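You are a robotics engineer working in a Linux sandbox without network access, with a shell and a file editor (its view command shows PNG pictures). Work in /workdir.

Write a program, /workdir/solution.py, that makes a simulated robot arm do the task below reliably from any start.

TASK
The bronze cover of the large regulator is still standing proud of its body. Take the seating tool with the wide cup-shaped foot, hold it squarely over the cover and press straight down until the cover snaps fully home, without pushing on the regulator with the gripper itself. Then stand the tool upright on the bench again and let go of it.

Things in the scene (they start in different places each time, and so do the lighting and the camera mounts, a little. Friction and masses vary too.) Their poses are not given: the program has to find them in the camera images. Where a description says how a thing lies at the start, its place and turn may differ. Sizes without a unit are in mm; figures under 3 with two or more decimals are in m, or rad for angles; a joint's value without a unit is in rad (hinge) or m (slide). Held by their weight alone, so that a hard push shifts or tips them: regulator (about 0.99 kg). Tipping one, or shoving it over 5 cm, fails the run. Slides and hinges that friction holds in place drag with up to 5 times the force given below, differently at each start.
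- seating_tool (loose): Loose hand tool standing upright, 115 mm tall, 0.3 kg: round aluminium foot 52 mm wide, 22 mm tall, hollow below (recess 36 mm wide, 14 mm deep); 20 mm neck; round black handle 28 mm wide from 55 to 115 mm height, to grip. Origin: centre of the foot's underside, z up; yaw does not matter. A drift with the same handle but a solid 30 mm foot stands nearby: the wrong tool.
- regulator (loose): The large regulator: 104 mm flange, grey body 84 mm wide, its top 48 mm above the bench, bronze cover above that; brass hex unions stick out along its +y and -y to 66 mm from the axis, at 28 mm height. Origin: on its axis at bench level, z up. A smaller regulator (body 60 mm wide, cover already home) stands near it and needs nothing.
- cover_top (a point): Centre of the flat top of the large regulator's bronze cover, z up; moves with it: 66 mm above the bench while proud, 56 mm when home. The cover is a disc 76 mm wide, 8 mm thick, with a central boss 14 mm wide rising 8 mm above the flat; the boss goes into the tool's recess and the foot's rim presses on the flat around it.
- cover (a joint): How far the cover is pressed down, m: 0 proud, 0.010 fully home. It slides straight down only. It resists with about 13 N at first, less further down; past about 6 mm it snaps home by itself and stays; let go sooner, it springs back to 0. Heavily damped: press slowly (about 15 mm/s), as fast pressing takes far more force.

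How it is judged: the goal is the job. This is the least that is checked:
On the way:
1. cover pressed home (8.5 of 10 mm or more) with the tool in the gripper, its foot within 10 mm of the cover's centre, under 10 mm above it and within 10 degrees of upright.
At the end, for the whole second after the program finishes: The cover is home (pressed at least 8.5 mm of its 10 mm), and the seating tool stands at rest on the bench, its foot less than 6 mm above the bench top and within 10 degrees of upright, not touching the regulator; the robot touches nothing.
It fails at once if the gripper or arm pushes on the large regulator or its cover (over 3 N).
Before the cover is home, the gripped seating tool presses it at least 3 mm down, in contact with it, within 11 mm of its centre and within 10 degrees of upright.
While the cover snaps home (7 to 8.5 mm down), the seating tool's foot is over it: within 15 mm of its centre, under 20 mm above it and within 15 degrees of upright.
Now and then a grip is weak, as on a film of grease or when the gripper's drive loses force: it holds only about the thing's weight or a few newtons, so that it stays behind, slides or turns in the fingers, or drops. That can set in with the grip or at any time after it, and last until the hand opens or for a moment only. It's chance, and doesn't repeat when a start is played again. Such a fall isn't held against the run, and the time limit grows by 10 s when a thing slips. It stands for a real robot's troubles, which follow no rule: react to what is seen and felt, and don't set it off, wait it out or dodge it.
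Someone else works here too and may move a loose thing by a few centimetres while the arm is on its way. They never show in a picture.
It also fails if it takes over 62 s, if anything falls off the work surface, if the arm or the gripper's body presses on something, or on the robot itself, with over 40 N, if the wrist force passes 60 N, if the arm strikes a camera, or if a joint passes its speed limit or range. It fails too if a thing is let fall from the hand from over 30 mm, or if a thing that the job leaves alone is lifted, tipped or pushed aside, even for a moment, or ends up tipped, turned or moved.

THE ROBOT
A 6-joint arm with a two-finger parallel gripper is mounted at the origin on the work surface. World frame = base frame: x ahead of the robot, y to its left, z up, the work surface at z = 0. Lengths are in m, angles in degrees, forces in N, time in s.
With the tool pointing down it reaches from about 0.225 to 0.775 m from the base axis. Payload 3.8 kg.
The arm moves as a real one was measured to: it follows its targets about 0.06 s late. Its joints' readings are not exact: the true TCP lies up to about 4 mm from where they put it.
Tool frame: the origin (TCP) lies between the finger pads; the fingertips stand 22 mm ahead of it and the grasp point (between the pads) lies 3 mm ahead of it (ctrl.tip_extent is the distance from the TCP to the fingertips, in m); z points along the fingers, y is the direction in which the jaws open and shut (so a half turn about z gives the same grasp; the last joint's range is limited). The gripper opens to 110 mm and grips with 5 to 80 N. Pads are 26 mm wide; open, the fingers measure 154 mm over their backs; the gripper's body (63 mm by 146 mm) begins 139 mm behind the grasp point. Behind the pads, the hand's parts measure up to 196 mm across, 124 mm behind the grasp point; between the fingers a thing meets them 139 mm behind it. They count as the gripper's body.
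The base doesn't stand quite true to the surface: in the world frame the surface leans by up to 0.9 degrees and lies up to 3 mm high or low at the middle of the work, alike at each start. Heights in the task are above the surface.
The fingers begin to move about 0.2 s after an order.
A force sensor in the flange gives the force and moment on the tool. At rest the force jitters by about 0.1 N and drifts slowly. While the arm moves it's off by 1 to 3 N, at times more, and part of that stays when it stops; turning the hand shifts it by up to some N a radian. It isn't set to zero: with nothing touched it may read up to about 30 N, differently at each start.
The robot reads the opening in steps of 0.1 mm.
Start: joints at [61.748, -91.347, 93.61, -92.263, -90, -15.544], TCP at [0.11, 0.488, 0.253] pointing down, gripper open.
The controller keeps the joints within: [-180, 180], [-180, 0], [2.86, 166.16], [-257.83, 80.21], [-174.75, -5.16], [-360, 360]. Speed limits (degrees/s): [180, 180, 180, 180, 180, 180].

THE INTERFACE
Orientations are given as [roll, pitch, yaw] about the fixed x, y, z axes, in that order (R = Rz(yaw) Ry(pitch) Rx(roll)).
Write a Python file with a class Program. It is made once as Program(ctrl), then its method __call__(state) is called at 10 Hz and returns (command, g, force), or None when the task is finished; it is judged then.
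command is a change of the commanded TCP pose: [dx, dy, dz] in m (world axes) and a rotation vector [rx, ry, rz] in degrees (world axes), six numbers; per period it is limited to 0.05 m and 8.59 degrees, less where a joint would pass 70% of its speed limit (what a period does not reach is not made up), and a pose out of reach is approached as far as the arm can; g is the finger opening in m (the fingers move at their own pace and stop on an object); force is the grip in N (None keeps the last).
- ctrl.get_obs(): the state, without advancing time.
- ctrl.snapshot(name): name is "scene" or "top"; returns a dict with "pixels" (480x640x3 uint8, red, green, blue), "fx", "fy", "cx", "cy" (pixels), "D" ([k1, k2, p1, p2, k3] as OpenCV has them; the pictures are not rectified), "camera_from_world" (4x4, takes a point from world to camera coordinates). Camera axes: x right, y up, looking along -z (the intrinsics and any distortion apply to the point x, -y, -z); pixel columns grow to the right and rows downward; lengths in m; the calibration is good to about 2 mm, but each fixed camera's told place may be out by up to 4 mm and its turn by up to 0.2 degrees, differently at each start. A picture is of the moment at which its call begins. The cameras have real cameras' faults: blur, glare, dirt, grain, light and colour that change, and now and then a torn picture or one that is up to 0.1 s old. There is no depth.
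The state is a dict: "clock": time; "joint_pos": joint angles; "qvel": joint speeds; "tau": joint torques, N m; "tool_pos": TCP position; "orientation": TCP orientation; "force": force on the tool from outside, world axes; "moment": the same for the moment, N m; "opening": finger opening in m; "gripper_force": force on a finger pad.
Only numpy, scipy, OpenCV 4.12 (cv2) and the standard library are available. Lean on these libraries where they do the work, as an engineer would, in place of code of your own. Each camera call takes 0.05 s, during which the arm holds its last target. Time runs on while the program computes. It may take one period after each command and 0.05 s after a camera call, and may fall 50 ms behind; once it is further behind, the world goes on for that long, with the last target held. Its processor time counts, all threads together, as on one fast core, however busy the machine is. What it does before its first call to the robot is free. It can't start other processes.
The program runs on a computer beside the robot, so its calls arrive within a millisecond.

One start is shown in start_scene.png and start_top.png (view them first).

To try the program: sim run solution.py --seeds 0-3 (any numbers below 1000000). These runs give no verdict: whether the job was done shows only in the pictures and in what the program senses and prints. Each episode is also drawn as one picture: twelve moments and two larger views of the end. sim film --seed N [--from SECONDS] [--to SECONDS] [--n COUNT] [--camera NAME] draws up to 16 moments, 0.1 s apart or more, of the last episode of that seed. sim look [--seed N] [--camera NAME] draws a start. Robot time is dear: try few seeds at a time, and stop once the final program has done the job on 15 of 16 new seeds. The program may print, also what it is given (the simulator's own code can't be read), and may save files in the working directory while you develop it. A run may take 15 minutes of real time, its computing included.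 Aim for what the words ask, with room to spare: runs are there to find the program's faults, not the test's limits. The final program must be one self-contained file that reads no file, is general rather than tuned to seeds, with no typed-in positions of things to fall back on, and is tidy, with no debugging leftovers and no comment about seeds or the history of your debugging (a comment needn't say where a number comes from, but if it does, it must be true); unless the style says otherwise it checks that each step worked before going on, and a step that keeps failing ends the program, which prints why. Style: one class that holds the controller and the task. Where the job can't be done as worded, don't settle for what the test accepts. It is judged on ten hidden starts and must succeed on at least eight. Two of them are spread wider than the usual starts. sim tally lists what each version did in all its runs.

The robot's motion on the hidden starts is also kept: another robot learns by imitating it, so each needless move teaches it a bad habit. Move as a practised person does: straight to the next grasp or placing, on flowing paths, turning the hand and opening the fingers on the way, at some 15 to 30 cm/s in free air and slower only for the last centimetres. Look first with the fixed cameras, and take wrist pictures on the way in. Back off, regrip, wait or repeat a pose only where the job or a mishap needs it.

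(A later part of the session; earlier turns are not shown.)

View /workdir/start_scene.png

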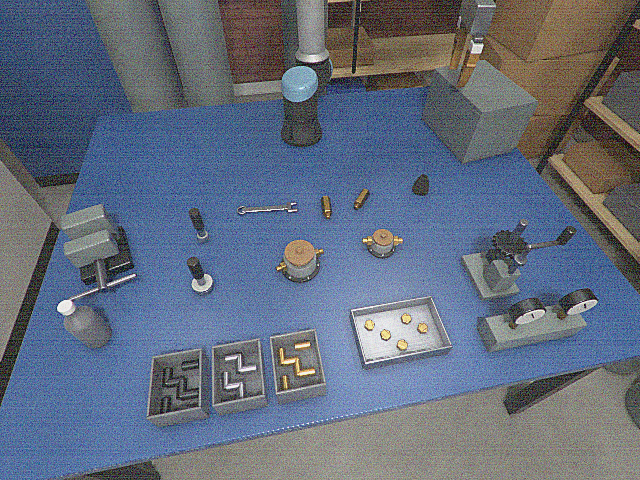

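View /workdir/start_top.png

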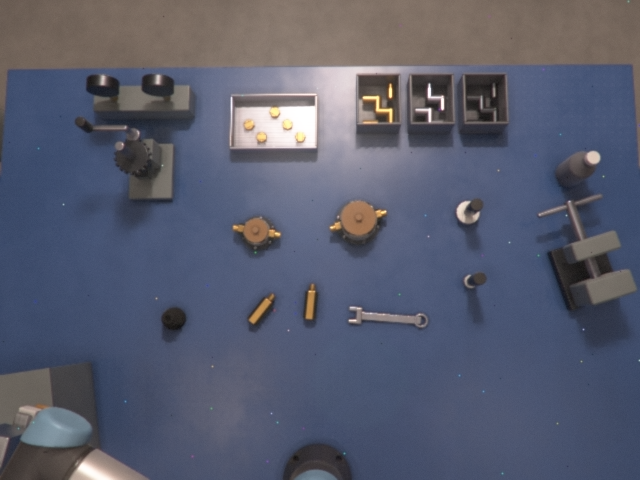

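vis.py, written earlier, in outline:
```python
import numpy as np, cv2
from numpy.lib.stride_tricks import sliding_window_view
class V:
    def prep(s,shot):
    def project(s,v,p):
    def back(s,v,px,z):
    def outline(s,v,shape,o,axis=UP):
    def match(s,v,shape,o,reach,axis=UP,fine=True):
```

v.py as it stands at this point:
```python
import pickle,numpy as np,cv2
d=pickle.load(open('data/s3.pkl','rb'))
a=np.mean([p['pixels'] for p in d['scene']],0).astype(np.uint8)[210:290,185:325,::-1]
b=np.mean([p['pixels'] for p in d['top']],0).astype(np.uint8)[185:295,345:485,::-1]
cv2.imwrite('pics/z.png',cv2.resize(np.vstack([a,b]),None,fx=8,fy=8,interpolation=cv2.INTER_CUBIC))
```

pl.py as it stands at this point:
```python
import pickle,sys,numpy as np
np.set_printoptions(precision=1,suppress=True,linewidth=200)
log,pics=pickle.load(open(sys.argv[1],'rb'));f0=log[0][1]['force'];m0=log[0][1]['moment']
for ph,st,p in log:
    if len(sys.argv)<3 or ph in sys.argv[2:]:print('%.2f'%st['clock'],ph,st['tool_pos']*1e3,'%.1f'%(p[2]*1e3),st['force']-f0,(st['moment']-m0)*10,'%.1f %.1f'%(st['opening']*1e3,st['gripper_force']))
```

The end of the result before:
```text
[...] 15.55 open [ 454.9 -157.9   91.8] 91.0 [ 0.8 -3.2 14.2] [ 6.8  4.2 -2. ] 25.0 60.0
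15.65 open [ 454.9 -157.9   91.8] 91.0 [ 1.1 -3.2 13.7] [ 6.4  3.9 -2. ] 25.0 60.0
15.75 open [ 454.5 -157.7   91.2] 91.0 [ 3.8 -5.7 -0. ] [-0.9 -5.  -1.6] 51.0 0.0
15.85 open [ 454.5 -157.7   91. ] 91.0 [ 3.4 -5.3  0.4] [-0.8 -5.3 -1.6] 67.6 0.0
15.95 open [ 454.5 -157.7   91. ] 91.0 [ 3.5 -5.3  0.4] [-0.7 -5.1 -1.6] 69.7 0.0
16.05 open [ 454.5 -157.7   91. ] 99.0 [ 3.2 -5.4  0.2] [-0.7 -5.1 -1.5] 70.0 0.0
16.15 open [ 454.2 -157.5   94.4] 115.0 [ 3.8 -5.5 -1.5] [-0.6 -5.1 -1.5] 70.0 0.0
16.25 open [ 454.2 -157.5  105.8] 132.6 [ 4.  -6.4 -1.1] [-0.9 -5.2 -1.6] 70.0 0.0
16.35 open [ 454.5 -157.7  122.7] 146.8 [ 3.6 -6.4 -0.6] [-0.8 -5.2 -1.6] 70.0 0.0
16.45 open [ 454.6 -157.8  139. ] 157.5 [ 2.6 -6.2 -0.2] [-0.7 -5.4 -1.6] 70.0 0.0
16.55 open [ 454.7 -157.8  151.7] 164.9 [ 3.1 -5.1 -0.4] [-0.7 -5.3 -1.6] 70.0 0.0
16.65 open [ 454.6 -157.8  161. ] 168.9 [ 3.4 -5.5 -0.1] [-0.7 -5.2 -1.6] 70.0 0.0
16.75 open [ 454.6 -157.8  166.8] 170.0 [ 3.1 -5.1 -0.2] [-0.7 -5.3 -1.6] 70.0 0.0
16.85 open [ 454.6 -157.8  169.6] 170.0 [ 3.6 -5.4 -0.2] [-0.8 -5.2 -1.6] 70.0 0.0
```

View /workdir/pics/film_11_0.png

```bash
cd /workdir; cat > v.py <<'E'
import pickle,glob
from vis import *
s=V();rows=[]
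for f in sorted(glob.glob('data/p_*')):
    log,pics=pickle.load(open(f,'rb'));r=[]
    for ph,n,st,p in pics[2:-2]:
        v=s.prep(p);c=np.rint(s.project(v,st['tool_pos']-UP*.04)[0]).astype(int)-45
        r.append(cv2.resize(p['pixels'][c[1]:c[1]+90,c[0]:c[0]+90,::-1],None,fx=3.3,fy=3.3,interpolation=cv2.INTER_CUBIC))
    rows.append(np.hstack(r))
cv2.imwrite('pics/z.png',np.vstack(rows))
E
python3 v.py; python3 pl.py data/p_3304.pkl close press place | cut -c1-90;python3 pl.py data/p_3264.pkl  press | cut -c1-90
```

View /workdir/pics/z.png

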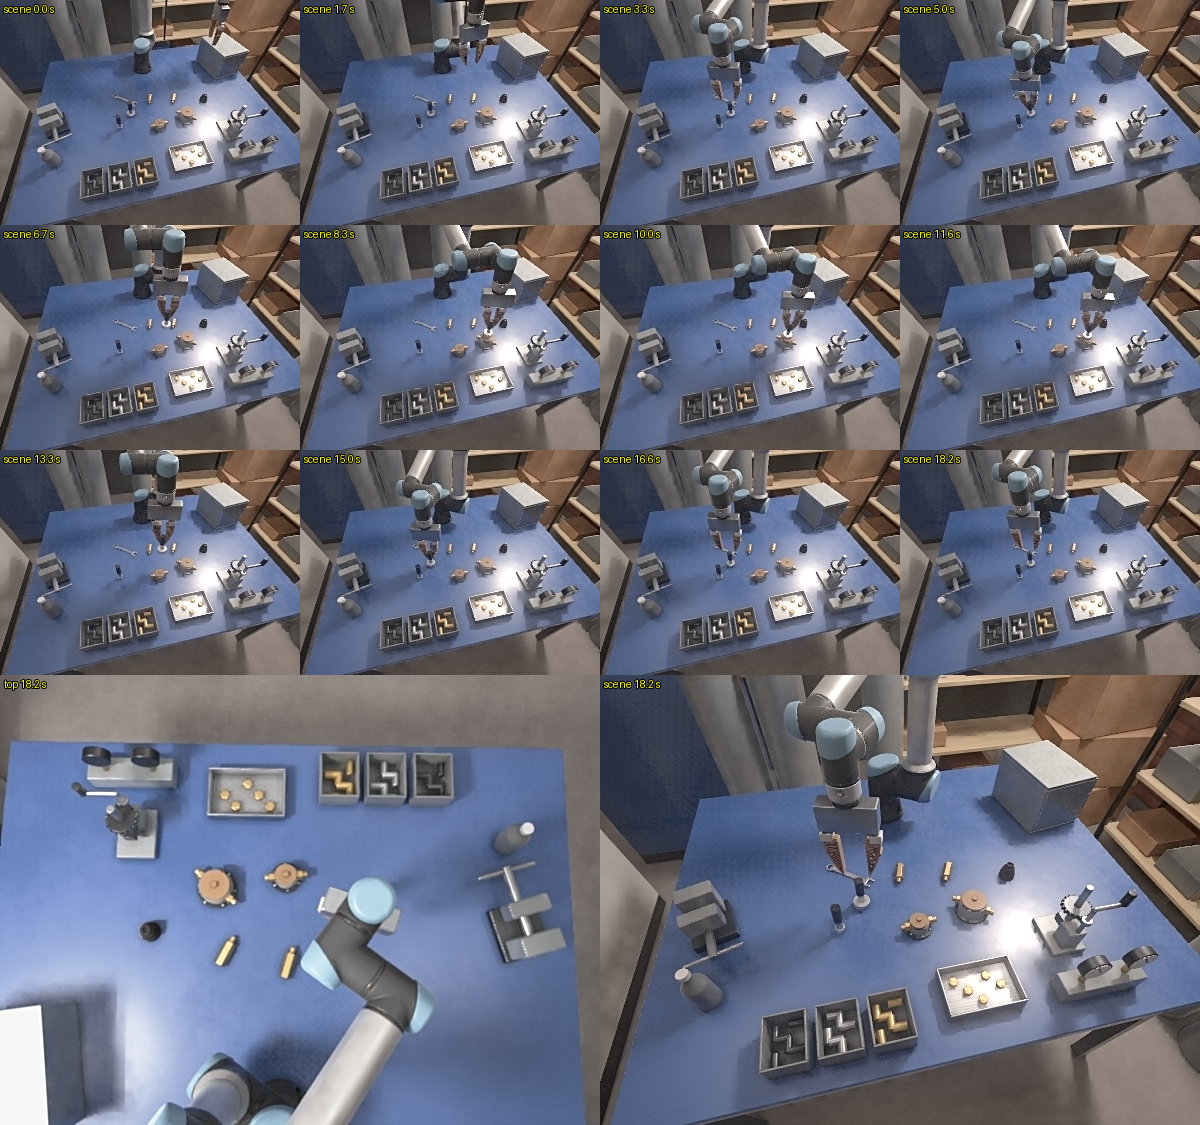

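```text
4.90 close [ 644.4 -234.1   92. ] 92.0 [-3.9  0.5  0.8] [-1.6 -0.2  0.8] 70.0 0.0
5.05 close [ 644.4 -234.1   92. ] 92.0 [-3.9  0.5  0.8] [-1.6 -0.1  0.7] 70.0 0.0
5.15 close [ 644.4 -234.2   92. ] 92.0 [-3.8  0.5  1. ] [-1.6 -0.2  0.9] 70.0 0.0
5.25 close [ 644.4 -234.1   92. ] 92.0 [-4.1  0.3  0.6] [-1.6 -0.1  0.8] 44.1 0.0
5.35 close [ 644.4 -234.    91.9] 92.0 [-3.6  0.6 -0.2] [-1.4 -0.9  0.8] 25.0 59.9
5.45 close [ 644.4 -234.    91.9] 92.0 [-4.   0.7 -0.2] [-1.  -0.   0.8] 25.0 59.9
5.55 close [ 644.4 -234.    91.9] 92.0 [-4.   0.9  0. ] [-0.8 -0.1  0.8] 25.0 59.9
5.65 close [ 644.4 -234.1   91.9] 92.0 [-4.1  0.9 -0.1] [-1.  -0.   0.9] 25.0 59.9
5.75 close [ 644.4 -234.1   91.9] 92.0 [-3.8  1.  -0.1] [-1.1 -0.   0.9] 25.0 59.9
5.85 close [ 644.4 -234.    91.9] 92.0 [-3.9  0.9  0. ] [-0.9 -0.   0.7] 25.0 59.9
8.60 press [635.7  11.8 168.2] 166.8 [-4.4  1.1 -4. ] [-1.7  0.2  0.7] 25.0 59.9
8.70 press [635.8  11.8 167. ] 165.6 [-4.2  0.5 -3.4] [-1.9  0.1  0.9] 25.0 59.9
8.80 press [635.8  11.8 165.8] 164.4 [-4.2  0.5 -3.6] [-1.8 -0.   0.8] 25.0 59.9
8.90 press [635.8  11.8 164.6] 163.2 [-4.2  0.5 -3.2] [-1.9 -0.   0.8] 25.0 59.9
9.00 press [635.8  11.8 163.5] 162.0 [-4.1  0.3 -3.3] [-1.8 -0.1  0.6] 25.0 59.9
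9.10 press [635.8  11.8 162.2] 160.8 [-4.1  0.3 -3.4] [-1.8  0.1  0.6] 25.0 59.9
9.20 press [635.8  11.8 161.1] 159.6 [-3.8  0.5 -3.1] [-1.8  0.1  0.8] 25.0 59.9
9.30 press [635.8  11.8 159.9] 158.4 [-3.8  0.8 -3.1] [-1.7  0.   0.8] 25.0 59.9
9.40 press [635.8  11.8 158.7] 157.2 [-4.1  0.6 -3.6] [-1.8 -0.   0.8] 25.0 59.9
9.50 press [635.8  11.8 157.4] 156.0 [-3.9  0.5 -3.6] [-1.8 -0.1  0.8] 25.0 59.9
9.60 press [635.8  11.8 156.2] 154.8 [-4.   0.8 -2.6] [-1.7  0.   0.7] 25.0 59.9
9.70 press [636.2  11.8 155.9] 153.6 [-5.7  1.7 10.1] [0.4 7.3 0.4] 25.0 59.9
9.80 press [636.4  11.7 155.3] 152.4 [-6.4  1.4 12.4] [-0.3  8.3  0.5] 25.0 59.9
9.90 press [636.4  11.8 154. ] 151.9 [-5.9  1.2  9.3] [-0.8  6.6  0.6] 25.0 59.9
10.00 press [636.2  11.7 152.8] 151.4 [-4.7  1.   5.6] [-1.8  3.3  0.7] 25.0 59.9
10.10 press [636.2  11.7 152.2] 150.9 [-4.4  0.8  4. ] [-2.2  2.   0.8] 25.0 59.9
10.20 press [636.2  11.7 151.5] 150.4 [-3.8  0.4  3.3] [-2.7  0.8  0.7] 25.0 59.9
10.30 press [636.1  11.7 150.9] 149.9 [-3.5  0.1  1.5] [-3.   0.   0.8] 25.0 59.9
10.40 press [636.1  11.7 150.2] 149.4 [-3.4  0.3  0.2] [-3.4 -1.   0.9] 25.0 59.9
10.50 press [636.   11.7 149.6] 148.9 [-3.3  0.2 -0.9] [-3.4 -1.3  0.9] 25.0 59.9
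10.60 press [635.9  11.7 149. ] 148.4 [-3.2  0.3 -2.5] [-2.4 -0.5  0.9] 25.0 59.9
10.70 press [635.8  11.8 148.3] 147.9 [-3.8  0.4 -3.1] [-1.8  0.1  0.8] 25.0 59.9
10.80 press [635.8  11.8 147.8] 147.4 [-4.   0.5 -3.3] [-1.8  0.   0.7] 25.0 59.9
10.90 press [635.8  11.8 147.3] 146.9 [-3.5  0.5 -3. ] [-1.9 -0.   0.8] 25.0 59.9
11.00 press [635.8  11.8 146.8] 146.4 [-3.7  0.1 -3.4] [-1.9 -0.1  0.8] 25.0 59.9
11.10 press [635.8  11.8 146.3] 145.9 [-3.7  0.5 -3.2] [-2.  -0.   0.7] 25.0 59.9
11.20 press [635.9  11.8 146. ] 145.4 [-4.2  0.9  1.4] [-1.2  2.8  0.6] 25.0 59.9
11.30 press [636.1  11.8 145.9] 144.9 [-5.1  1.2  4.8] [-0.7  5.1  0.5] 25.0 59.9
11.40 press [636.2  11.8 145.8] 144.4 [-5.3  1.4  8.8] [-0.2  7.   0.4] 25.0 59.9
11.50 press [636.4  11.7 145.6] 143.9 [-5.9  1.6 12.3] [0.  8.7 0.5] 25.0 59.9
11.60 press [636.5  11.7 145.5] 143.4 [-6.7  2.  16.3] [ 0.4 10.8  0.5] 25.0 59.9
11.70 press [636.7  11.7 145.4] 142.9 [-7.7  1.8 20.2] [ 1.  14.   0.4] 25.0 59.9
11.80 press [636.8  11.7 145.3] 142.4 [-9.   2.2 24.4] [ 1.7 18.5  0.3] 25.0 59.9
11.90 press [637.   11.7 145.2] 142.4 [-8.6  2.5 27.7] [ 1.7 16.9  0.6] 25.0 59.9
12.00 press [637.1  11.7 145.1] 142.4 [-8.9  1.9 28.2] [ 1.7 18.9  0.4] 25.0 59.9
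12.10 press [637.   11.7 145.1] 142.4 [-9.1  2.4 28. ] [ 1.6 18.6  0.3] 25.0 59.9
14.35 place [ 644.1 -233.9   97.4] 97.0 [-4.1  0.3 -3.5] [-1.8  0.2  0.7] 25.0 59.9
14.45 place [ 644.2 -234.    97.1] 96.0 [-4.8  0.6 -3.3] [-1.9 -0.1  0.7] 25.0 59.9
14.55 place [ 644.2 -234.    96.1] 95.0 [-4.3  0.7 -3.5] [-1.8  0.1  0.7] 25.0 59.9
14.65 place [ 644.2 -234.    95.1] 94.0 [-4.   0.2 -3.2] [-1.7  0.   0.7] 25.0 59.9
14.75 place [ 644.2 -234.    94.1] 93.0 [-3.7  0.3 -3.5] [-1.8 -0.1  0.8] 25.0 59.9
14.85 place [ 644.2 -234.    93.1] 92.0 [-4.1  0.7 -2.9] [-1.9  0.   0.8] 25.0 59.9
14.95 place [ 644.2 -234.    92.1] 91.0 [-4.2  0.4 -3.4] [-1.8 -0.   0.8] 25.0 59.9
9.20 press [634.1 143.5 168.3] 166.8 [-1.4 -0.7 -3. ] [-2.5  5.1 -1. ] 25.0 60.0
9.30 press [634.3 143.4 167.1] 165.6 [-1.3 -1.1 -2.3] [-2.6  5.  -1. ] 25.0 60.0
9.40 press [634.3 143.4 166. ] 164.4 [-1.5 -0.6 -1.9] [-2.5  5.1 -1. ] 25.0 60.0
9.50 press [634.3 143.4 164.8] 163.2 [-1.4 -1.  -2.3] [-2.5  5.  -1. ] 25.0 60.0
9.60 press [634.3 143.4 163.6] 162.0 [-1.5 -1.4 -2.1] [-2.7  5.  -1. ] 25.0 60.0
9.70 press [634.3 143.4 162.4] 160.8 [-1.3 -1.  -1.8] [-2.5  4.9 -1. ] 25.0 60.0
9.80 press [634.3 143.4 161.2] 159.6 [-1.3 -1.  -1.9] [-2.5  5.  -0.9] 25.0 60.0
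9.90 press [634.3 143.4 159.9] 158.4 [-1.6 -0.8 -2.1] [-2.6  5.  -0.9] 25.0 60.0
10.00 press [634.3 143.5 158.7] 157.2 [-1.7 -0.7 -1.8] [-2.7  4.9 -1. ] 25.0 60.0
10.10 press [634.3 143.4 157.6] 156.0 [-1.4 -0.8 -2.5] [-2.4  5.1 -1. ] 25.0 60.0
10.20 press [634.3 143.5 156.4] 154.8 [-1.6 -1.1 -2.1] [-2.6  5.  -1.1] 25.0 60.0
10.30 press [634.3 143.4 155.2] 153.6 [-1.1 -1.1 -2.6] [-2.7  5.  -1.1] 25.0 60.0
10.40 press [634.3 143.4 154. ] 152.4 [-1.7 -0.8 -2.3] [-2.5  4.9 -1.1] 25.0 60.0
10.50 press [634.7 143.4 153.5] 151.9 [-3.1 -0.3  9.7] [-3.  11.7 -1.3] 25.0 60.0
10.60 press [634.9 143.5 153.3] 151.4 [-3.7 -0.5 13.6] [-4.  13.4 -1.3] 25.0 60.0
10.70 press [634.9 143.5 153. ] 150.9 [-2.9 -0.  13. ] [-4.  13.3 -1.3] 25.0 60.0
10.80 press [634.9 143.4 152.5] 150.4 [-3.2 -0.5 12.3] [-3.7 12.2 -1.2] 25.0 60.0
10.90 press [634.9 143.5 151.8] 149.9 [-2.6 -0.6 10.9] [-3.6 11.  -1.3] 25.0 60.0
11.00 press [634.9 143.4 151.2] 149.4 [-2.3 -0.7  9.1] [-3.8  9.9 -1.3] 25.0 60.0
11.10 press [634.8 143.4 150.5] 148.9 [-2.3 -0.7  7.8] [-3.9  8.7 -1.3] 25.0 60.0
11.20 press [634.7 143.4 149.9] 148.4 [-1.7 -0.5  6.9] [-3.9  7.7 -1.1] 25.0 60.0
11.30 press [634.7 143.4 149.3] 147.9 [-1.8 -0.7  5.5] [-4.   6.6 -1. ] 25.0 60.0
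11.40 press [634.7 143.4 148.6] 147.4 [-1.2 -1.1  4.1] [-4.   5.6 -1. ] 25.0 60.0
11.50 press [634.6 143.4 148. ] 146.9 [-1.5 -1.4  2.7] [-4.   4.6 -1. ] 25.0 60.0
11.60 press [634.6 143.4 147.4] 146.4 [-1.2 -1.1  1.2] [-3.9  3.6 -1. ] 25.0 60.0
11.70 press [634.5 143.4 146.8] 145.9 [-1.1 -0.9 -0.1] [-3.5  3.8 -1. ] 25.0 60.0
11.80 press [634.4 143.4 146.1] 145.4 [-1.5 -0.6 -1.1] [-2.7  4.7 -1. ] 25.0 60.0
11.90 press [634.3 143.4 145.4] 144.9 [-1.3 -1.  -1.7] [-2.6  5.1 -1.1] 25.0 60.0
12.00 press [634.3 143.4 144.9] 144.4 [-1.  -0.9 -1.7] [-2.5  5.1 -1.1] 25.0 60.0
12.10 press [634.3 143.4 144.4] 143.9 [-0.9 -0.9 -2. ] [-2.6  5.1 -1. ] 25.0 60.0
12.20 press [634.3 143.4 143.9] 143.4 [-1.2 -0.9 -1.9] [-2.5  5.  -1.1] 25.0 60.0
12.30 press [634.4 143.4 143.6] 142.9 [-1.8 -0.6  2.6] [-2.9  7.9 -1.1] 25.0 60.0
12.40 press [634.6 143.4 143.5] 142.4 [-2.2 -0.6  6.2] [-3.2  9.9 -1.3] 25.0 60.0
12.50 press [634.7 143.4 143.4] 141.9 [-2.7 -1.   9.4] [-3.6 11.8 -1.4] 25.0 60.0
12.60 press [634.9 143.4 143.3] 141.4 [-3.4 -0.8 13. ] [-3.8 13.3 -1.3] 25.0 60.0
12.70 press [635.1 143.4 143.2] 140.9 [-3.7 -0.9 17.4] [-4.1 15.2 -1.3] 25.0 60.0
12.80 press [635.2 143.4 143.1] 140.4 [-4.3 -0.1 20.8] [-4.4 17.8 -1.3] 25.0 60.0
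12.90 press [635.3 143.5 142.9] 139.9 [-5.9 -0.3 25. ] [-4.9 22.  -1.6] 25.0 60.0
13.00 press [635.5 143.5 142.9] 139.9 [-5.2 -0.8 27.8] [-5.2 20.8 -1.3] 25.0 60.0
13.10 press [635.6 143.5 142.8] 139.9 [-6.3 -0.4 29.3] [-5.3 23.4 -1.4] 25.0 60.0
13.20 press [635.6 143.5 142.8] 139.9 [-6.2 -0.3 28.8] [-5.3 23.  -1.5] 25.0 60.0
```

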